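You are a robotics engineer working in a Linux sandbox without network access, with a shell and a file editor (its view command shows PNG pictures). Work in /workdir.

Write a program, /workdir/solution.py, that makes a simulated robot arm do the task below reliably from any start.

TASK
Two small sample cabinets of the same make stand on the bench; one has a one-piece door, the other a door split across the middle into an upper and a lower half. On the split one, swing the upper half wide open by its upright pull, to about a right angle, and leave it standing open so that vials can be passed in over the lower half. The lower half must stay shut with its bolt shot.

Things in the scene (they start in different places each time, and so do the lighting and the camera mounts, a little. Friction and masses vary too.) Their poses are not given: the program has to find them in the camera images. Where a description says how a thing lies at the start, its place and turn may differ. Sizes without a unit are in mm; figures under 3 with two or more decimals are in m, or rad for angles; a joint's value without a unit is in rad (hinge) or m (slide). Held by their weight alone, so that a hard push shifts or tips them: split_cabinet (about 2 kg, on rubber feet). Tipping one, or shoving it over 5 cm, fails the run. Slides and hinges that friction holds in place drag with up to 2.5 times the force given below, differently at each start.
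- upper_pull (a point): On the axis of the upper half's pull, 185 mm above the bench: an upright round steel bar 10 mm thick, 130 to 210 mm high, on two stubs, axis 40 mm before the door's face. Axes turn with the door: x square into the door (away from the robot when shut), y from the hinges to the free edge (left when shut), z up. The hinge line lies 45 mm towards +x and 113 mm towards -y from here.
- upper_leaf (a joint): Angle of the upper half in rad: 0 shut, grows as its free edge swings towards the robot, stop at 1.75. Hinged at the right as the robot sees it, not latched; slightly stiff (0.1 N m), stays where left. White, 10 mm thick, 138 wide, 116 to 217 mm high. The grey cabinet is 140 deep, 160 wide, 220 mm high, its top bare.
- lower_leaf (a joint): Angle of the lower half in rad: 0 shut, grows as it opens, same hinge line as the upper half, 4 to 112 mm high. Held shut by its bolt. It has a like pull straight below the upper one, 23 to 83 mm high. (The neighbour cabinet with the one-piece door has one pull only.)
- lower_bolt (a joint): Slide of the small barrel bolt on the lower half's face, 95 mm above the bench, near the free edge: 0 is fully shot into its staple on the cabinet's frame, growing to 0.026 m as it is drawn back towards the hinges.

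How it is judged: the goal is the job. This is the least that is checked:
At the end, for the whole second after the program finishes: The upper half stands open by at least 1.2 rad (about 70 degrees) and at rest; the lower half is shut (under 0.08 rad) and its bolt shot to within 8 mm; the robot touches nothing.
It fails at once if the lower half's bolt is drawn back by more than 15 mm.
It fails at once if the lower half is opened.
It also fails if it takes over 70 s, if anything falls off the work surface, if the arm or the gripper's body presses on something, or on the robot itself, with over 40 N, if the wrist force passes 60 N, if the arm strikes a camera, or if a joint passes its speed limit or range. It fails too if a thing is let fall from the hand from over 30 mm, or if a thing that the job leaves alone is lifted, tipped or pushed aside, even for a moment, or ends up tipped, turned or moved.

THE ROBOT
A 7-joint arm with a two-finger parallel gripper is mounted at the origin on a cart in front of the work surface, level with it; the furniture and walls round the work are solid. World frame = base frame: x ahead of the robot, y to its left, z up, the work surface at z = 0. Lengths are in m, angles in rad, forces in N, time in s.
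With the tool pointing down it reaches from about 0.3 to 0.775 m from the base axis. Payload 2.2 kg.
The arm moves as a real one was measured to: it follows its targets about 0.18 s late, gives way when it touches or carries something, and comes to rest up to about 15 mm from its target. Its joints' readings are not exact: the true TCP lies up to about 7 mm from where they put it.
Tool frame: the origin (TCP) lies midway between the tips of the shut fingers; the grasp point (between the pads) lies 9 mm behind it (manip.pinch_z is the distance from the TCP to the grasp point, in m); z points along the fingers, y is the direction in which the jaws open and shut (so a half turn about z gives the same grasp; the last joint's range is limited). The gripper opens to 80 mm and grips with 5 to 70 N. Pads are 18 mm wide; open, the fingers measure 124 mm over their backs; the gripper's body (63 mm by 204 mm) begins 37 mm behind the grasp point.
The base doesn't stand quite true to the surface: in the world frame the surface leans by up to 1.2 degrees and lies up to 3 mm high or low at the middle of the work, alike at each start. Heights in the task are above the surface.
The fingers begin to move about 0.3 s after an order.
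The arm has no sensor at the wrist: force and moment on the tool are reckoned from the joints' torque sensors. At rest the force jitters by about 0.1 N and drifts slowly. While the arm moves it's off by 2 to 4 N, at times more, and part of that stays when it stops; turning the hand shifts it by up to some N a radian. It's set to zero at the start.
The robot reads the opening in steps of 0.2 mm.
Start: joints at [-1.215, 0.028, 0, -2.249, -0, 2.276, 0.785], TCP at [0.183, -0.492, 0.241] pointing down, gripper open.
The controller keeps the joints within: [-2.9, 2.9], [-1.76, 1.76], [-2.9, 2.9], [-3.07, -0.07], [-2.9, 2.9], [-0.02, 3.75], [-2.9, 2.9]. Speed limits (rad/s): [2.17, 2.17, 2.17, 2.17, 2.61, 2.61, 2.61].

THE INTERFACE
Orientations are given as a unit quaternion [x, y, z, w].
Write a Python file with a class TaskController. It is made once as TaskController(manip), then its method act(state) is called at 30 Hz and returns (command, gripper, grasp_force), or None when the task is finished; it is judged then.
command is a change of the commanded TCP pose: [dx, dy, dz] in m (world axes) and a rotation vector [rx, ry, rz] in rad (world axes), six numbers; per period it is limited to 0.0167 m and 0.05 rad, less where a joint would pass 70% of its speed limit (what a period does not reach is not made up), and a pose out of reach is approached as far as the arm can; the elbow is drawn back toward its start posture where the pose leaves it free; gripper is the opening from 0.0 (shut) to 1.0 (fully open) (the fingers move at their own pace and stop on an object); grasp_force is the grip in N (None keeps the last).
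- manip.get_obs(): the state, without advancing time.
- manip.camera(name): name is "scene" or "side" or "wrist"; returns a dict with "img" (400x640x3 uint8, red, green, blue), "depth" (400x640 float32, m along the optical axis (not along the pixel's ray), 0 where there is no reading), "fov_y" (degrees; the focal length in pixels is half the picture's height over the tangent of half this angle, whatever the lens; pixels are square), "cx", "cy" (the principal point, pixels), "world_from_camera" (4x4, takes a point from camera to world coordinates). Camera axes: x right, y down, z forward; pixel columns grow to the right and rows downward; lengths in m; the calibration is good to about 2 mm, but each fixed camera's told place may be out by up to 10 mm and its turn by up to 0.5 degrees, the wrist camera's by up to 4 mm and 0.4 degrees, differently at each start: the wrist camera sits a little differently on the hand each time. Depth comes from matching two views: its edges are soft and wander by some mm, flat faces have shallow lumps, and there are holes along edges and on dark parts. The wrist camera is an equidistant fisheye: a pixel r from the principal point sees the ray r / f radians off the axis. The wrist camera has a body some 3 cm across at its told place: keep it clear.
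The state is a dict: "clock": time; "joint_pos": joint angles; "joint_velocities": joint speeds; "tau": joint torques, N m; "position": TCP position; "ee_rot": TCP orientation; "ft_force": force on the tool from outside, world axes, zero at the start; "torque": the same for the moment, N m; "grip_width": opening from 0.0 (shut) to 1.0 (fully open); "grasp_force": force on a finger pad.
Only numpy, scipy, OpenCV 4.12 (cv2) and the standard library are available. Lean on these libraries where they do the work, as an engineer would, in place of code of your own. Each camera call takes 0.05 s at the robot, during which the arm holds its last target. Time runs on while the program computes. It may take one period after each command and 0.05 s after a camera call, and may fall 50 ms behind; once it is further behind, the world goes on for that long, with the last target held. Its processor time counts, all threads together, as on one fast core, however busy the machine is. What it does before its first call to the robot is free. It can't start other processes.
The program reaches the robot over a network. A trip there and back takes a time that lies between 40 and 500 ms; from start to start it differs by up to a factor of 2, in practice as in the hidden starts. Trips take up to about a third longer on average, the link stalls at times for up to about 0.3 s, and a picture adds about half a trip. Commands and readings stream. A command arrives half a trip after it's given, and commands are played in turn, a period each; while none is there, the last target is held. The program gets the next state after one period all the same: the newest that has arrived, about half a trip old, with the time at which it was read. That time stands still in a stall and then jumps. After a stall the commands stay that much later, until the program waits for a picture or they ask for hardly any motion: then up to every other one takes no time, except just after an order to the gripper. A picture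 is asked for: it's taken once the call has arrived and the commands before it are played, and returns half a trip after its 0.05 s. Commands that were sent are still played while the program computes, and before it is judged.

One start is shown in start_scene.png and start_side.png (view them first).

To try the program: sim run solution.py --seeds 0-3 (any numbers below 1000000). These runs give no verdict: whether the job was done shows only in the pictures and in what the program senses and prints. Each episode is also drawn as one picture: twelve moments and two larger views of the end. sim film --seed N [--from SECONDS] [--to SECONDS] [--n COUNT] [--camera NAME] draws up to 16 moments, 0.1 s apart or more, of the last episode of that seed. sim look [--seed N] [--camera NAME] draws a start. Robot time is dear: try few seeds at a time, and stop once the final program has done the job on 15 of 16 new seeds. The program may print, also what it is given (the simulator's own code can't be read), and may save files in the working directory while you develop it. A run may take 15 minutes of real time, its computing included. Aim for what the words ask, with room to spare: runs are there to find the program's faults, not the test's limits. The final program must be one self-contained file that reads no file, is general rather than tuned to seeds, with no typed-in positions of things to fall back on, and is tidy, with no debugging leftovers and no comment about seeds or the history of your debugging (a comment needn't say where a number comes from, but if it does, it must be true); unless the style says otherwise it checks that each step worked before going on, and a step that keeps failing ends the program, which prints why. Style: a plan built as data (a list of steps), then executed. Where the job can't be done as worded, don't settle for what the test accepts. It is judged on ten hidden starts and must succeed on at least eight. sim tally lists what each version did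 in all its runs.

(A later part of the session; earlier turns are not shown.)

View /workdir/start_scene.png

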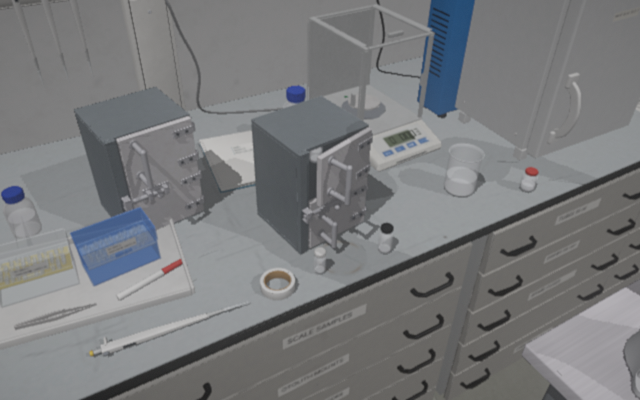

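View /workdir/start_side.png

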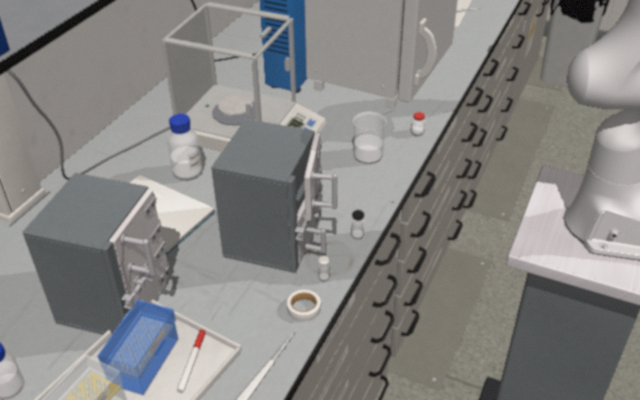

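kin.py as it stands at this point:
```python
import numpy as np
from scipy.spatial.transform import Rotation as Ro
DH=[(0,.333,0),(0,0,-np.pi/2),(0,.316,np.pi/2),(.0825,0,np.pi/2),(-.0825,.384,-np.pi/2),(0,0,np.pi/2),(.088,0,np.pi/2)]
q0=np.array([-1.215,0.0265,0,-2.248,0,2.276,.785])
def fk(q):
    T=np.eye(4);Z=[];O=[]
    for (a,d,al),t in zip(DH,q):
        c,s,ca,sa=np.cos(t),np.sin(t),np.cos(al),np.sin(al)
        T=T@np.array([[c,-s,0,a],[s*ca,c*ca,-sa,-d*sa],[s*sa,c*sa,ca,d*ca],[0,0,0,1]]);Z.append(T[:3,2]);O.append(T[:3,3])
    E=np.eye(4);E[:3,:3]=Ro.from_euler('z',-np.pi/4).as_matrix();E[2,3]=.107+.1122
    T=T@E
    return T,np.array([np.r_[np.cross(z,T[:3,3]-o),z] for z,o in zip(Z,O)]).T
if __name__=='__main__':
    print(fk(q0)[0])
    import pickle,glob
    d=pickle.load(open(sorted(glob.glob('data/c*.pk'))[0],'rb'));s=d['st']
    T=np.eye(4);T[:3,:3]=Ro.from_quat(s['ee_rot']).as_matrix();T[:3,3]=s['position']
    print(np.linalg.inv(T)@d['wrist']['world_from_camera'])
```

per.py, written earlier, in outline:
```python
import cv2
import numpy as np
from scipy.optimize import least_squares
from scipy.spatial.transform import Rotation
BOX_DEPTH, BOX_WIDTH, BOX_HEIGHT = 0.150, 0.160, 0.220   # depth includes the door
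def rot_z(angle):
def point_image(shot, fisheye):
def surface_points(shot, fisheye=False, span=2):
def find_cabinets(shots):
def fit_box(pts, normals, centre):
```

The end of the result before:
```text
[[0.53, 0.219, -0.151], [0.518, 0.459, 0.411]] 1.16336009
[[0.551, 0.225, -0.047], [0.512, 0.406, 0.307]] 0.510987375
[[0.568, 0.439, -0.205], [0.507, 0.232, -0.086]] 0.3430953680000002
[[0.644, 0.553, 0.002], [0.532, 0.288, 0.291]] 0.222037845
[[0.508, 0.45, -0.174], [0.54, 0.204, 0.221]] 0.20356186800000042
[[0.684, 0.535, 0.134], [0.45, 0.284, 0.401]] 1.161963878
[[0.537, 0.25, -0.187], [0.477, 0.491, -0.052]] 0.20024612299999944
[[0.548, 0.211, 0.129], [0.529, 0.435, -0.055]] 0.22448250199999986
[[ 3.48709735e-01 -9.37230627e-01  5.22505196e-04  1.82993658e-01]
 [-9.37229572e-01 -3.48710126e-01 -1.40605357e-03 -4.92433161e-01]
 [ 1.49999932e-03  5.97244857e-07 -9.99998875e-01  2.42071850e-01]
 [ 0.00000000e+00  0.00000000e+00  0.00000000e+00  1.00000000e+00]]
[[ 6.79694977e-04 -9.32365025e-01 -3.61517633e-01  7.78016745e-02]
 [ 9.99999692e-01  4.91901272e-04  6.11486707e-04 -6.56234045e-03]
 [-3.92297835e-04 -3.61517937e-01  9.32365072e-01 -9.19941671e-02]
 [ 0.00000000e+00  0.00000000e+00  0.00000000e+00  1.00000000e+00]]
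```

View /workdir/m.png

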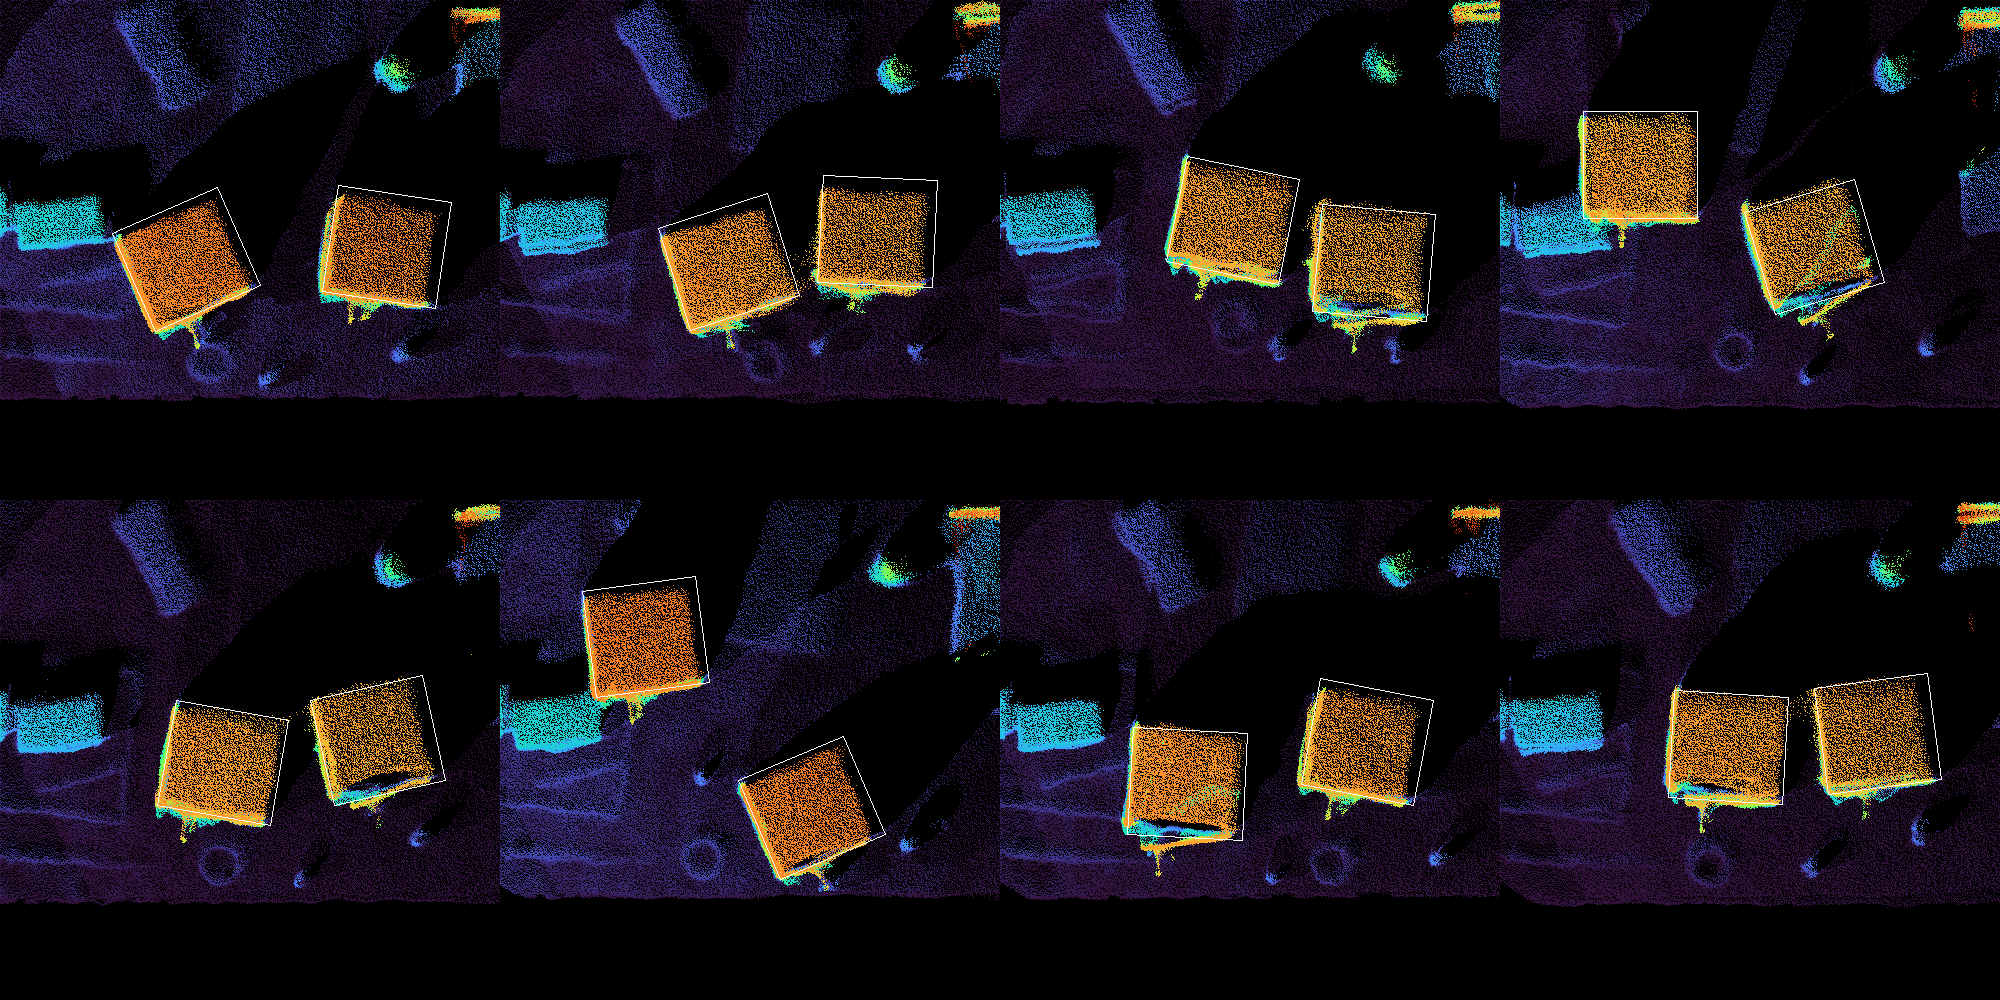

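```bash
cd /workdir; cat > t2.py <<'E'
from kin import *
def Rm(p): return Ro.from_euler('ZYX',[p[3],p[4],np.pi])
def go(q,a,b):
    for s in np.linspace(0,1,100):
        p=a+(b-a)*s
        for _ in range(2):
            T,J=fk(q);e=np.r_[p[:3]-T[:3,3],(Rm(p)*Ro.from_matrix(T[:3,:3]).inv()).as_rotvec()]
            Ji=np.linalg.pinv(J);q=q+Ji@e+.05*(np.eye(7)-Ji@J)@(q0-q)
    return q
for x,y,th in [(.45,.284,.45),(.5,.2,-.25),(.48,.49,-.2),(.52,.46,.45),(.68,.55,.13),(.45,.2,.5)]:
    R=Ro.from_euler('z',th).as_matrix()[:2,:2];f=np.array([x,y])
    W=[np.array([.183,-.492,.241,-1.215,0]),np.array([.3,-.2,.33,0,0]),np.array([.36,.05,.33,1.5,0]),np.r_[f+R@[-.1,.02],.27,th+np.pi,.45],np.r_[f+R@[-.04,.04],.25,th,0],np.r_[f+R@[-.12,-.11],.19,th+1.6,0]]
    q=q0
    for a,b in zip(W,W[1:]): q=go(q,a,b);print(q.round(2))
    print()
E
python t2.py
cat per.py > ex.py; cat >> ex.py <<'E'
import pickle,time
def att(p): return Rotation.from_euler('ZYX',[p[3],p[4],np.pi])
class TaskController:
    def __init__(s,m): s.m=m;s.g=s.run();s.log=[];s.grip=1.;s.sh=[]
    def act(s,st):
        s.st=st;c=next(s.g,None)
        if c is None:
            pickle.dump((s.log,s.sh,s.F),open(f'/workdir/data/e{time.time_ns()}.pk','wb'));return None
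        s.log.append((st,s.p.copy()));return c,s.grip,10
    def to(s,p):
        d=np.r_[p[:3]-s.p[:3],(att(p)*att(s.p).inv()).as_rotvec()];s.p=p;return d
    def glide(s,b,v=.25,w=1.2):
        a=s.p;T=max(.4,1.57*np.linalg.norm((b-a)[:3])/v,1.57*np.linalg.norm((b-a)[3:])/w);n=int(T*30)
        for i in range(1,n+1): yield s.to(a+(b-a)*(.5-.5*np.cos(np.pi*i/n)))
    def wait(s,T):
        for i in range(int(T*30)): yield np.zeros(6)
    def snap(s): s.sh.append((s.m.camera('wrist'),s.st,s.p))
    def run(s):
        s.F=F=sorted(find_cabinets([s.m.camera(n) for n in('scene','side')]),key=lambda f:np.hypot(*f[:2]))
        s.p=np.r_[s.st['position'],-1.215,0]
        yield from s.glide(np.array([.3,-.2,.33,0,0]))
        yield from s.glide(np.array([.36,.05,.33,1.5,0]))
        for f in F[::-1]:
            R=rot_z(f[2])[:2,:2];xy=f[:2]+R@[-.11,.02];xy*=min(1,.72/np.linalg.norm(xy))
            yield from s.glide(np.r_[xy,.27,f[2]+np.pi,.45]);yield from s.wait(1);s.snap()
        s.grip=.6
        g=np.r_[f[:2]+R@[-.045,.04],.27,f[2],0]
        yield from s.glide(g);yield from s.wait(1);s.snap()
        g=g-[0,0,.025,0,0]
        yield from s.glide(g);yield from s.wait(1);s.snap()
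        for k in range(3):
            e=g[:3]-s.st['position'];print(e.round(4))
            yield from s.glide(s.p+np.r_[e,0,0]);yield from s.wait(1)
        s.snap()
        off=s.p-g;h=g[:2]+R@[.045,-.113]
        for a in (.5-.5*np.cos(np.linspace(0,np.pi,240)))*1.57:
            yield s.to(off+np.r_[h+rot_z(a)[:2,:2]@(g[:2]-h),g[2],g[3]+a,0])
        yield from s.wait(1)
E
sim run ex.py --seeds 0,3,6
```

```text
[-0.72 -0.6   0.12 -2.61  0.07  2.02  0.13]
[-0.1  -0.6   0.21 -2.61  0.13  2.01 -0.69]
[ 0.66 -0.44 -0.04 -2.82 -0.29  2.81 -1.93]
[-0.29 -0.1   0.93 -2.33  0.1   2.27  0.91]
[-0.13 -0.21  0.48 -2.66  0.16  2.46 -1.05]

[-0.72 -0.6   0.12 -2.61  0.07  2.02  0.13]
[-0.1  -0.6   0.21 -2.61  0.13  2.01 -0.69]
[ 0.09 -0.31  0.51 -2.6  -0.37  2.61 -1.2 ]
[-0.32  0.05  0.82 -2.21 -0.05  2.25  1.56]
[-0.1  -0.33  0.46 -2.77  0.23  2.46 -0.4 ]

[-0.72 -0.6   0.12 -2.61  0.07  2.02  0.13]
[-0.1  -0.6   0.21 -2.61  0.13  2.01 -0.69]
[ 0.28  0.44  0.87 -1.82 -0.9   2.06 -0.61]
[ 0.5   0.58  0.47 -1.49 -0.28  2.    2.01]
[-0.1   0.23  0.98 -2.27 -0.27  2.37  0.45]

[-0.72 -0.6   0.12 -2.61  0.07  2.02  0.13]
[-0.1  -0.6   0.21 -2.61  0.13  2.01 -0.69]
[-0.2   0.13  1.01 -2.24 -0.6   2.68 -1.53]
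[ 0.29  0.5   0.6  -1.65 -0.31  2.05  1.32]
[-0.36  0.33  0.97 -2.17 -0.38  2.33 -0.41]

[-0.72 -0.6   0.12 -2.61  0.07  2.02  0.13]
[-0.1  -0.6   0.21 -2.61  0.13  2.01 -0.69]
[ 0.4   0.78  0.62 -1.28 -0.87  2.17 -1.26]
[-165.52   37.36   61.65 -531.92  -67.02  287.44  195.18]
[  92.36   33.59   39.32 -737.65   -2.58  262.77  -61.88]

[-0.72 -0.6   0.12 -2.61  0.07  2.02  0.13]
[-0.1  -0.6   0.21 -2.61  0.13  2.01 -0.69]
[ 0.71 -0.64 -0.37 -2.95 -0.44  2.76 -2.12]
[-0.26 -0.27  0.75 -2.48  0.24  2.27  0.6 ]
[-0.19 -0.24  0.32 -2.7   0.12  2.47 -1.29]

seed 0: ran (36.13 s, 0.2 s of it while the program computed)
  peaks (forces smoothed over 0.04 s; joint_speed as a share of its limit): {'wrist_N': 0.85, 'joint_speed': 0.4}
  printed:
    [-0.0038  0.0015 -0.0014]
    [-0.0017 -0.0007 -0.0005]
    [-0.0009 -0.0003  0.001 ]
seed 3: ran (34.3 s, 0.18 s of it while the program computed)
  peaks (forces smoothed over 0.04 s; joint_speed as a share of its limit): {'wrist_N': 0.88, 'joint_speed': 0.36}
  printed:
    [-0.0028  0.0006 -0.0016]
    [-0.0022  0.0009 -0.0004]
    [-0.0009  0.      0.0008]
seed 6: ran (36.15 s, 0.28 s of it while the program computed)
  peaks (forces smoothed over 0.04 s; joint_speed as a share of its limit): {'wrist_N': 0.81, 'joint_speed': 0.38}
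  printed:
    [-0.0032  0.0005 -0.0018]
    [-0.001  -0.001  -0.0006]
    [-0.0004 -0.0005  0.0007]
seed 0 drawn, picture: /workdir/pics/film_11_0.png
seed 3 drawn, picture: /workdir/pics/film_11_3.png
seed 6 drawn, picture: /workdir/pics/film_11_6.png
3 run
```

```bash
cd /workdir; cat > t3.py <<'E'
from per import *
import pickle,glob
np.set_printoptions(suppress=True,linewidth=200)
A=[];
for f in sorted(glob.glob('data/e*.pk')):
    log,sh,F=pickle.load(open(f,'rb'))
    r=[s[0]['img'][...,::-1] for s in (sh[0],sh[1],sh[4])]
    dd=[cv2.applyColorMap(np.clip((s[0]['depth']-.05)/.35*255,0,255).astype(np.uint8),cv2.COLORMAP_TURBO) for s in (sh[0],sh[1],sh[4])]
    A+=[np.hstack(r),np.hstack(dd)]
    t=np.array([l[0]['clock'] for l in log]);P=np.array([l[0]['position'] for l in log]);C=np.array([l[1] for l in log])
    n=len(log)
    lag=min(range(40),key=lambda k:np.linalg.norm(P[n-240:n]-C[n-240-k:n-k,:3]));print('lag',lag)
    for i in range(n-285,n,15):
        R=Rotation.from_quat(log[i][0]['ee_rot'])*Rotation.from_euler('ZYX',[C[i-lag,3],C[i-lag,4],np.pi]).inv()
        print(round(t[i],2),((P[i]-C[i-lag,:3])*1e3).round(1),R.as_rotvec().round(3),log[i][0]['ft_force'].round(1))
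cv2.imwrite('m.png',np.vstack(A[:4]));cv2.imwrite('m2.png',np.vstack(A[4:]))
E
python t3.py
```

View /workdir/m.png

View /workdir/pics/film_11_0.png

```text
lag 24
22.78 [ 5.8 -1.3  1. ] [-0.01   0.009  0.012] [-0.9 -1.5  0.4]
23.25 [ 6.5 -1.3  0.4] [-0.01   0.009  0.012] [-0.8 -1.3  0.5]
24.21 [ 6.5 -1.3  0.4] [-0.01   0.009  0.012] [-0.8 -1.2  0.6]
24.69 [ 5.4 -0.5 -0.6] [-0.011  0.011  0.012] [-1.4 -0.8 -0.4]
25.21 [ 3.8  1.3 -2.3] [-0.011  0.013  0.005] [-1.5  0.4 -1.8]
25.69 [ 3.   0.8 -2.1] [-0.011  0.013  0.013] [-1.1 -2.3 -1.2]
26.21 [ 1.5 -0.4 -2.1] [-0.011  0.014  0.029] [-2.1 -0.5 -2.8]
26.7 [ 0.9 -1.5 -2.1] [-0.012  0.014  0.039] [-2.2 -1.7 -2.5]
27.2 [-0.2 -1.2 -2.1] [-0.012  0.014  0.049] [-1.6 -1.5 -2.9]
27.7 [-0.5 -1.4 -2. ] [-0.012  0.015  0.055] [-1.4 -2.6 -3.1]
28.18 [ 1.  -1.7 -1.9] [-0.011  0.016  0.049] [-1.8 -1.2 -1.5]
28.69 [ 1.5 -2.  -1.8] [-0.007  0.018  0.052] [-2.4  0.3 -1.7]
29.2 [ 2.6 -1.6 -1.7] [-0.004  0.019  0.05 ] [-2.6 -1.3 -2.9]
29.68 [ 4.2 -0.8 -1.5] [-0.004  0.019  0.039] [-1.7 -1.3 -0.4]
30.2 [ 5.3 -0.3 -1.4] [-0.003  0.019  0.033] [-3.3 -1.4 -2.2]
30.66 [ 6.   2.1 -1.4] [-0.003  0.019  0.014] [-3.2 -1.6 -2.4]
31.2 [ 6.3  3.  -1.3] [-0.002  0.019  0.007] [-2.4 -2.  -1. ]
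31.68 [ 6.5  4.2 -1.4] [-0.002  0.019 -0.01 ] [-3.  -2.2 -2.1]
32.19 [ 6.6  4.5 -1.4] [-0.002  0.019 -0.025] [-2.3 -0.9 -3. ]
lag 29
24.06 [ 6.3 -0.4  0.9] [-0.019  0.002  0.017] [-9.3 -5.1 -0.3]
24.75 [ 7.1  0.  -0.2] [-0.019  0.002  0.017] [-9.  -5.3  0. ]
25.78 [ 7.1  0.1 -0.2] [-0.019  0.002  0.017] [-8.9 -5.3  0.1]
26.26 [ 6.4  0.  -0.9] [-0.019  0.003  0.018] [-9.4 -6.2 -0.2]
26.78 [ 4.3 -0.1 -2. ] [-0.02   0.005  0.015] [-9.5 -7.3 -0.8]
27.28 [ 2.1 -0.7 -1.8] [-0.021  0.005  0.031] [-8.5 -5.3 -1.8]
27.78 [ 2.8  1.4 -2.1] [-0.021  0.005  0.023] [-11.3  -7.4  -1.4]
28.27 [ 2.4  0.9 -1.9] [-0.022  0.005  0.031] [-10.9  -7.4  -0.5]
28.78 [ 2.7 -0.8 -1.9] [-0.022  0.006  0.041] [-10.2  -6.2  -0.6]
29.21 [ 4.8  1.7 -1.9] [-0.022  0.006  0.016] [-11.1  -9.8  -1.2]
29.75 [ 5.3 -0.5 -1.8] [-0.021  0.007  0.028] [-9.6 -9.2 -0.5]
30.15 [ 6.4  3.  -1.7] [-0.02   0.008 -0.003] [ -8.4 -10.    0.2]
30.78 [ 7.1 -1.4 -1.6] [-0.016  0.01   0.032] [ -8.3 -12.2   0.2]
31.28 [ 7.8 -0.7 -1.5] [-0.014  0.011  0.027] [ -6.1 -13.1  -1.7]
31.78 [ 8.3  0.4 -1.5] [-0.012  0.012  0.02 ] [ -7.3 -13.4  -0.7]
32.26 [ 7.6  1.7 -1.5] [-0.011  0.012  0.009] [ -6.6 -14.   -0.7]
32.76 [ 5.9  2.3 -1.3] [-0.01   0.011  0.001] [ -6.5 -14.8   2. ]
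33.28 [ 4.1  1.9 -1.2] [-0.009  0.01  -0.006] [ -4.6 -13.9  -1.2]
33.72 [ 2.6  1.9 -1.2] [-0.009  0.009 -0.02 ] [ -4.9 -13.6  -1.4]
lag 24
24.51 [4.8 1.1 1.6] [-0.008  0.009  0.011] [-7.1 -4.   1.9]
25.0 [5.  1.5 1.1] [-0.008  0.009  0.012] [-7.2 -4.3  2. ]
25.98 [5.  1.5 1.1] [-0.008  0.009  0.012] [-7.1 -4.   2.3]
26.48 [4.4 1.7 0.4] [-0.009  0.011  0.01 ] [-7.4 -3.8  1.9]
26.96 [ 4.   3.5 -2.1] [-0.011  0.013 -0.007] [-7.1 -3.   1.9]
27.48 [ 3.5  2.2 -2. ] [-0.012  0.014  0.004] [-5.5 -2.6 -0. ]
27.98 [ 3.2  1.  -2. ] [-0.012  0.015  0.014] [-7.3 -3.4  0.7]
28.48 [ 3.2 -0.3 -1.9] [-0.011  0.016  0.022] [-6.  -3.4 -1.6]
28.98 [ 3.6 -1.1 -1.8] [-0.009  0.018  0.028] [-7.3 -5.7 -0.1]
29.48 [ 4.2 -1.3 -1.7] [-0.009  0.018  0.03 ] [-8.1 -5.3 -0.6]
29.98 [ 4.6 -0.8 -1.5] [-0.008  0.019  0.036] [-8.8 -3.6  2. ]
30.48 [ 5.6  0.  -1.4] [-0.007  0.018  0.034] [-6.2 -4.7  1.4]
30.99 [ 7.1 -0.2 -1.3] [-0.006  0.017  0.036] [-8.2 -5.5  1.3]
31.48 [ 7.8  1.2 -1.2] [-0.006  0.017  0.026] [-7.6 -6.2  0.5]
31.98 [ 7.5  2.  -1.4] [-0.005  0.017  0.018] [-5.6 -7.1 -0.7]
32.49 [ 5.6  2.4 -1.2] [-0.003  0.016  0.011] [-5.5 -6.8  1.1]
32.94 [ 3.   2.9 -1. ] [-0.002  0.013 -0.006] [-5.5 -8.3 -0.3]
33.48 [ 1.3  1.3 -0.7] [-0.001  0.011 -0.012] [-4.  -8.8  1.3]
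33.97 [-0.2  1.5 -0.3] [-0.006  0.008 -0.022] [-5.1 -8.6  3.5]
```

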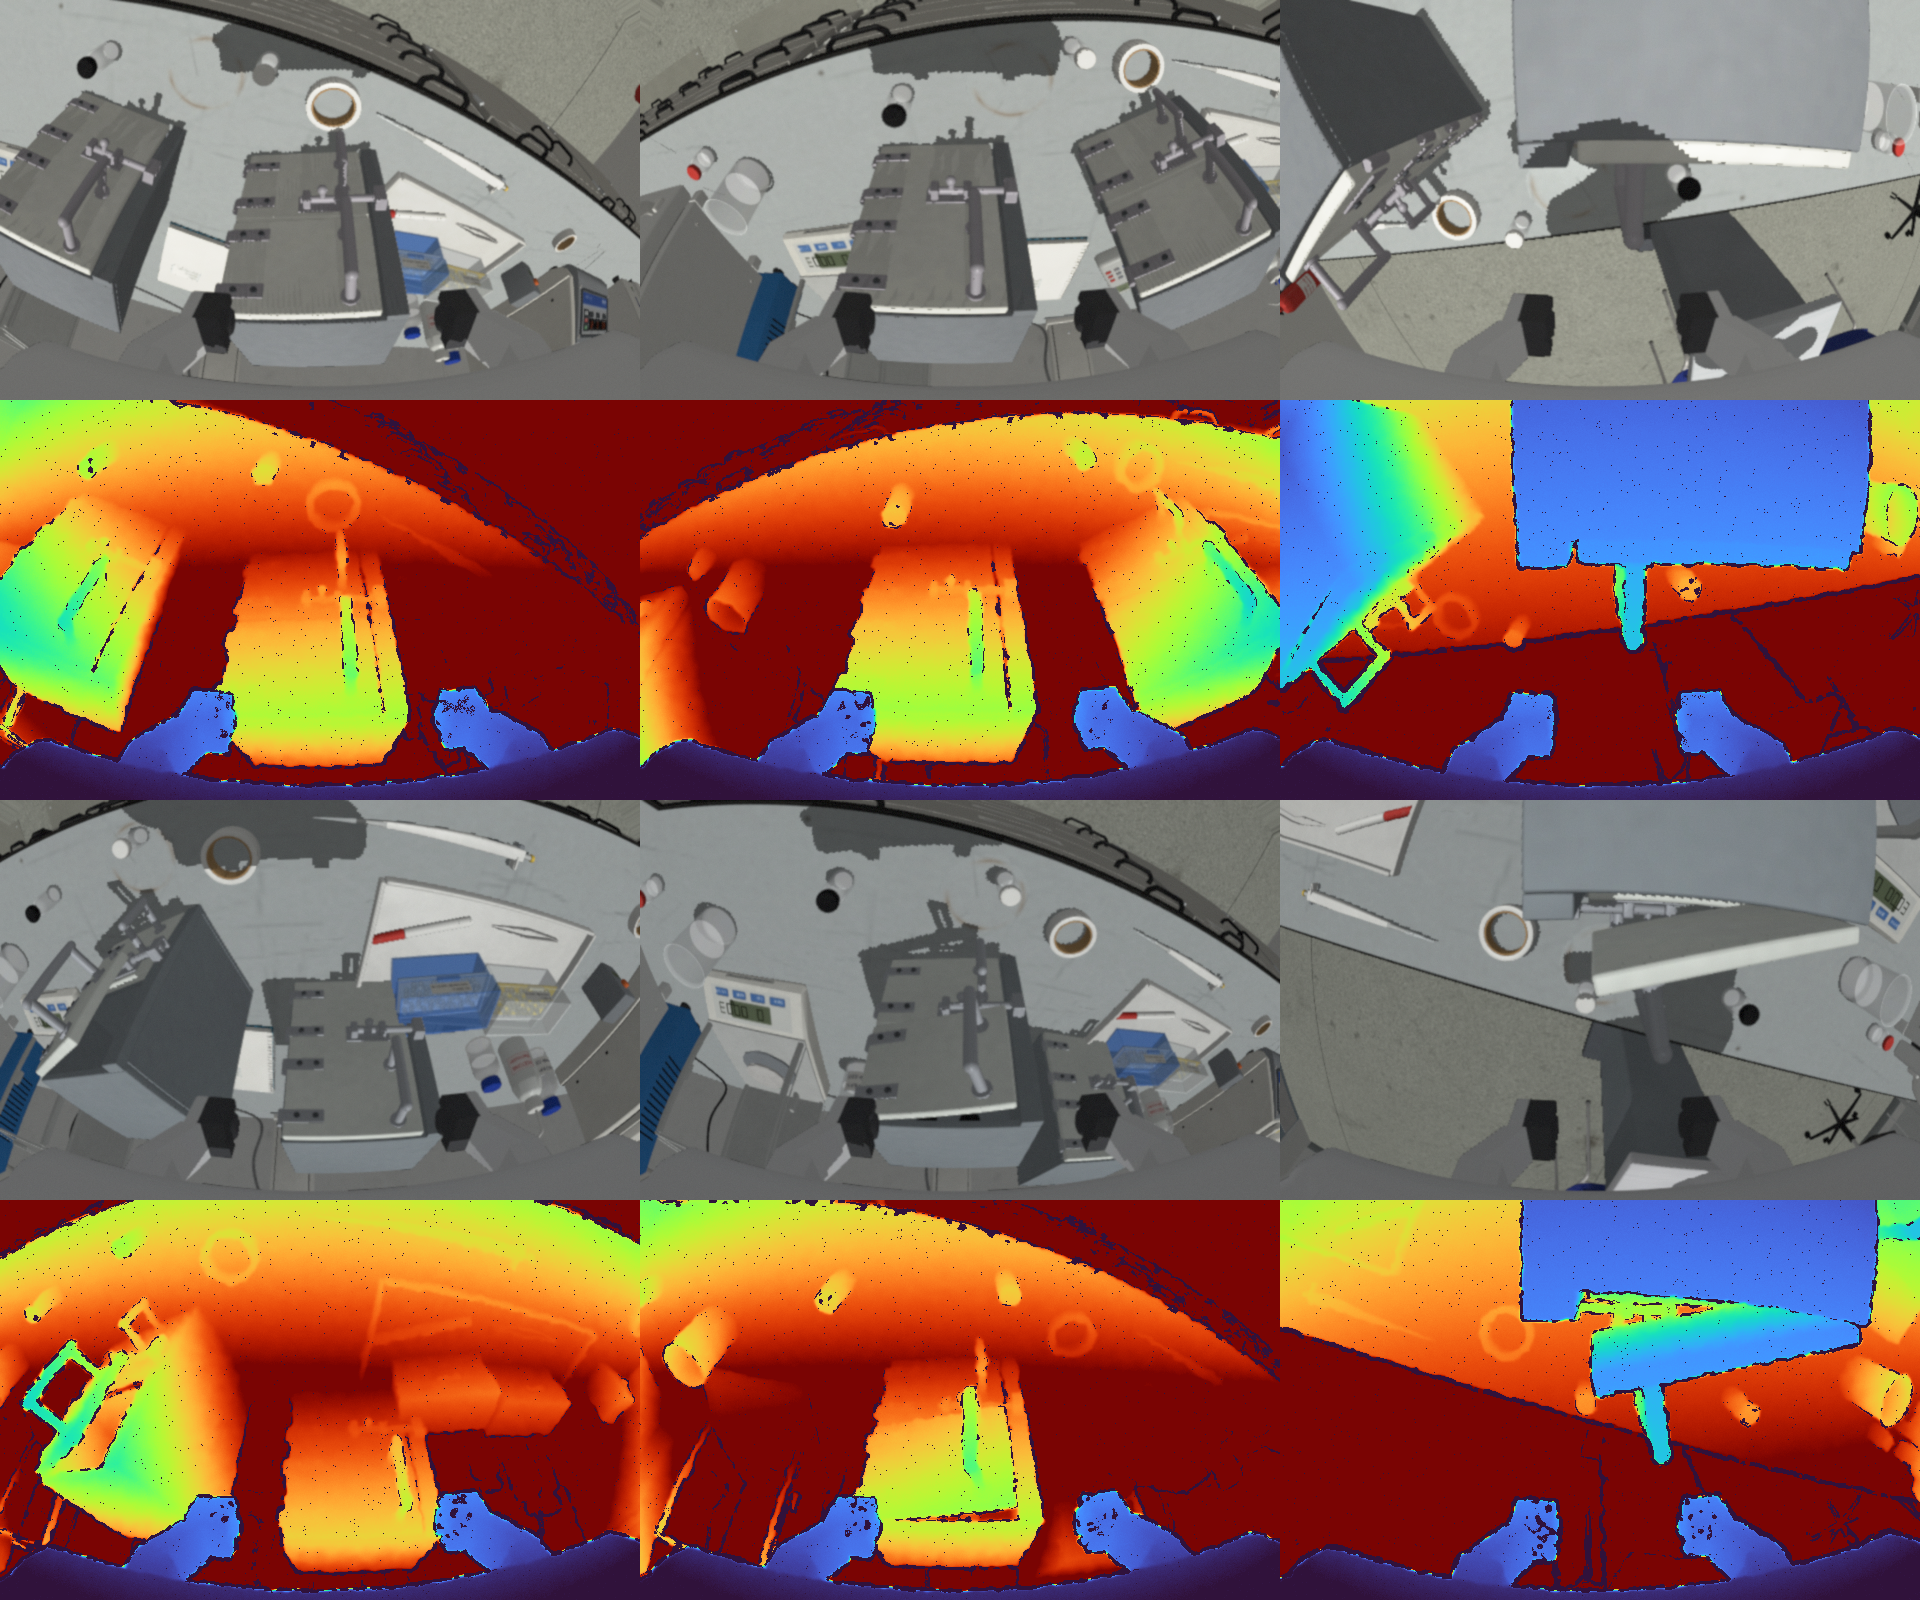

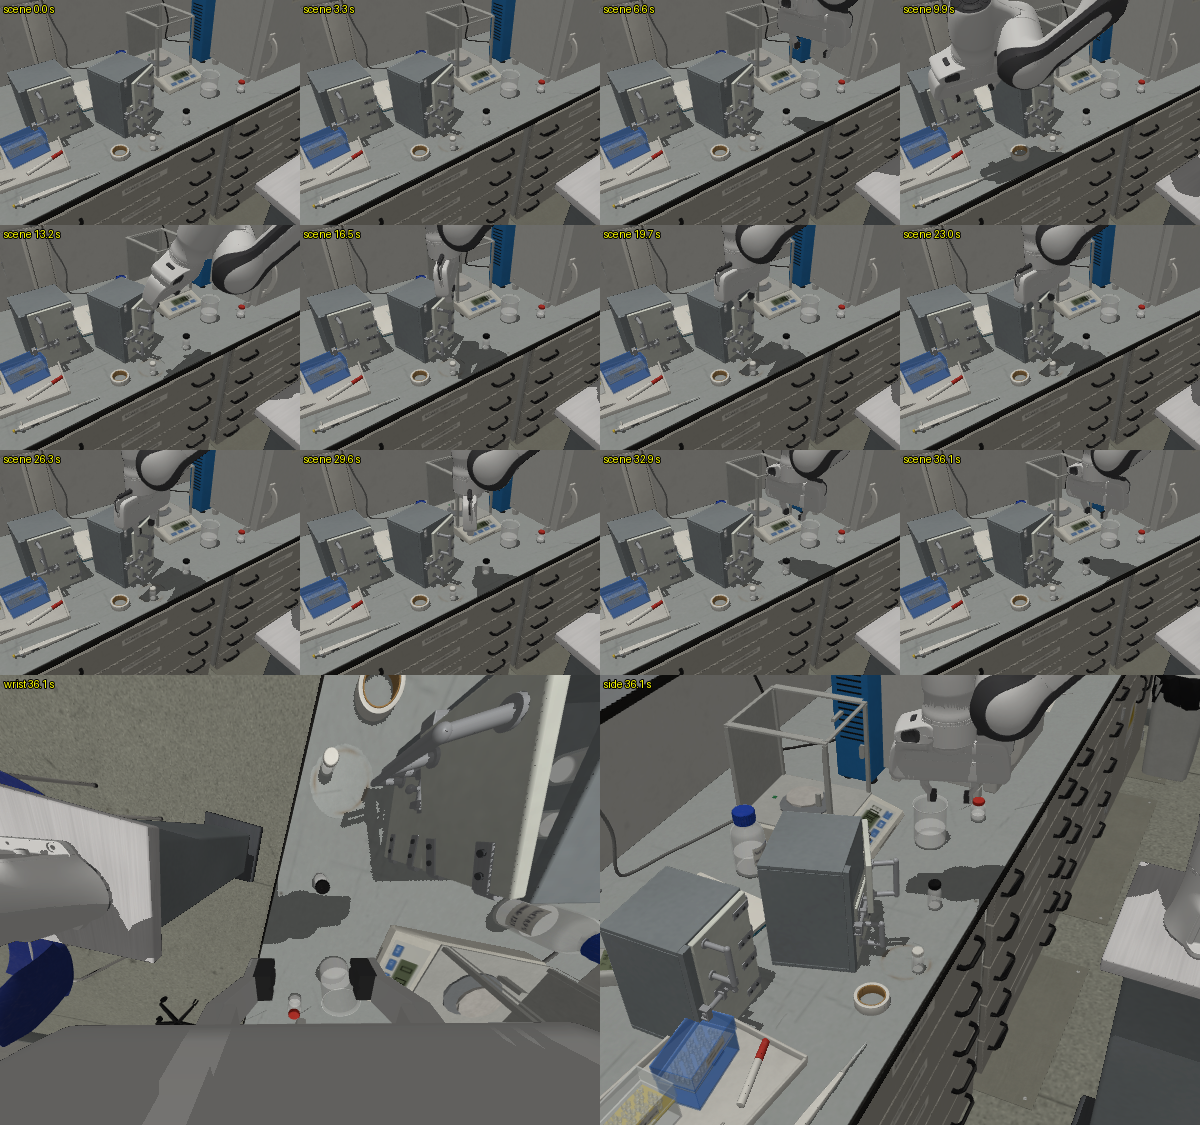

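```bash
cd /workdir; cat > t4.py <<'E'
from per import *
import pickle,glob
np.set_printoptions(suppress=True,linewidth=200)
def plot(P,a,b,c,ra,rb,rc,n=380):
    im=np.zeros((n,n,3),np.uint8);P=P[np.argsort(P[:,c])]
    u=((P[:,a]-ra[0])/(ra[1]-ra[0])*n).astype(int);v=((P[:,b]-rb[0])/(rb[1]-rb[0])*n).astype(int)
    m=(u>=0)&(u<n)&(v>=0)&(v<n)
    for g in np.arange(-.3,.3,.01):
        cv2.line(im,(int((g-ra[0])/(ra[1]-ra[0])*n),0),(int((g-ra[0])/(ra[1]-ra[0])*n),n),(120,)*3 if abs(g)<1e-6 else (40,)*3)
        cv2.line(im,(0,int((g-rb[0])/(rb[1]-rb[0])*n)),(n,int((g-rb[0])/(rb[1]-rb[0])*n)),(120,)*3 if abs(g)<1e-6 else (40,)*3)
    im[v[m],u[m]]=cv2.applyColorMap(np.clip((P[m,c]-rc[0])/(rc[1]-rc[0])*255,0,255).astype(np.uint8),cv2.COLORMAP_TURBO)[:,0]
    return im
def tool(shot,st):
    P=point_image(shot,True).reshape(-1,3);P=P[np.isfinite(P[:,0])]
    return (P-st['position'])@Rotation.from_quat(st['ee_rot']).as_matrix()
if __name__=='__main__':
  A=[];B=[]
  for f in sorted(glob.glob('data/c*.pk')):
    d=pickle.load(open(f,'rb'));P=tool(d['wrist'],d['st'])
    P=P[(abs(P[:,0])<.025)&(abs(P[:,1])<.075)&(P[:,2]>-.03)&(P[:,2]<.02)]
    A.append(plot(P,1,2,0,(-.07,.07),(-.07,.07),(-.02,.02)));B.append(plot(P[P[:,1]>0],0,2,1,(-.035,.035),(-.035,.035),(.03,.07)))
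  cv2.imwrite('m.png',np.vstack([np.hstack(A[:5]),np.hstack(B[:5])]))
  R=[]
  for f in sorted(glob.glob('data/e*.pk')):
    log,sh,F=pickle.load(open(f,'rb'));r=[]
    for k,q in((0,F[1]),(1,F[0]),(4,F[0])):
        P=point_image(sh[k][0],True).reshape(-1,3);P=P[np.isfinite(P[:,0])]
        P=(P-np.r_[q[:2],0])@rot_z(q[2]);P=P[(abs(P[:,1])<.1)&(abs(P[:,0])<.1)&(P[:,2]<.235)&(P[:,2]>.015)]
        r+=[plot(P,1,0,2,(.1,-.1),(.08,-.12),(0,.23),330),plot(P[abs(P[:,1]-.04)<.03],0,2,1,(-.12,.12),(.24,0),(0,.08),330)]
    R.append(np.hstack(r))
  cv2.imwrite('m2.png',np.vstack(R))
E
python t4.py
```

View /workdir/m.png

View /workdir/m2.png

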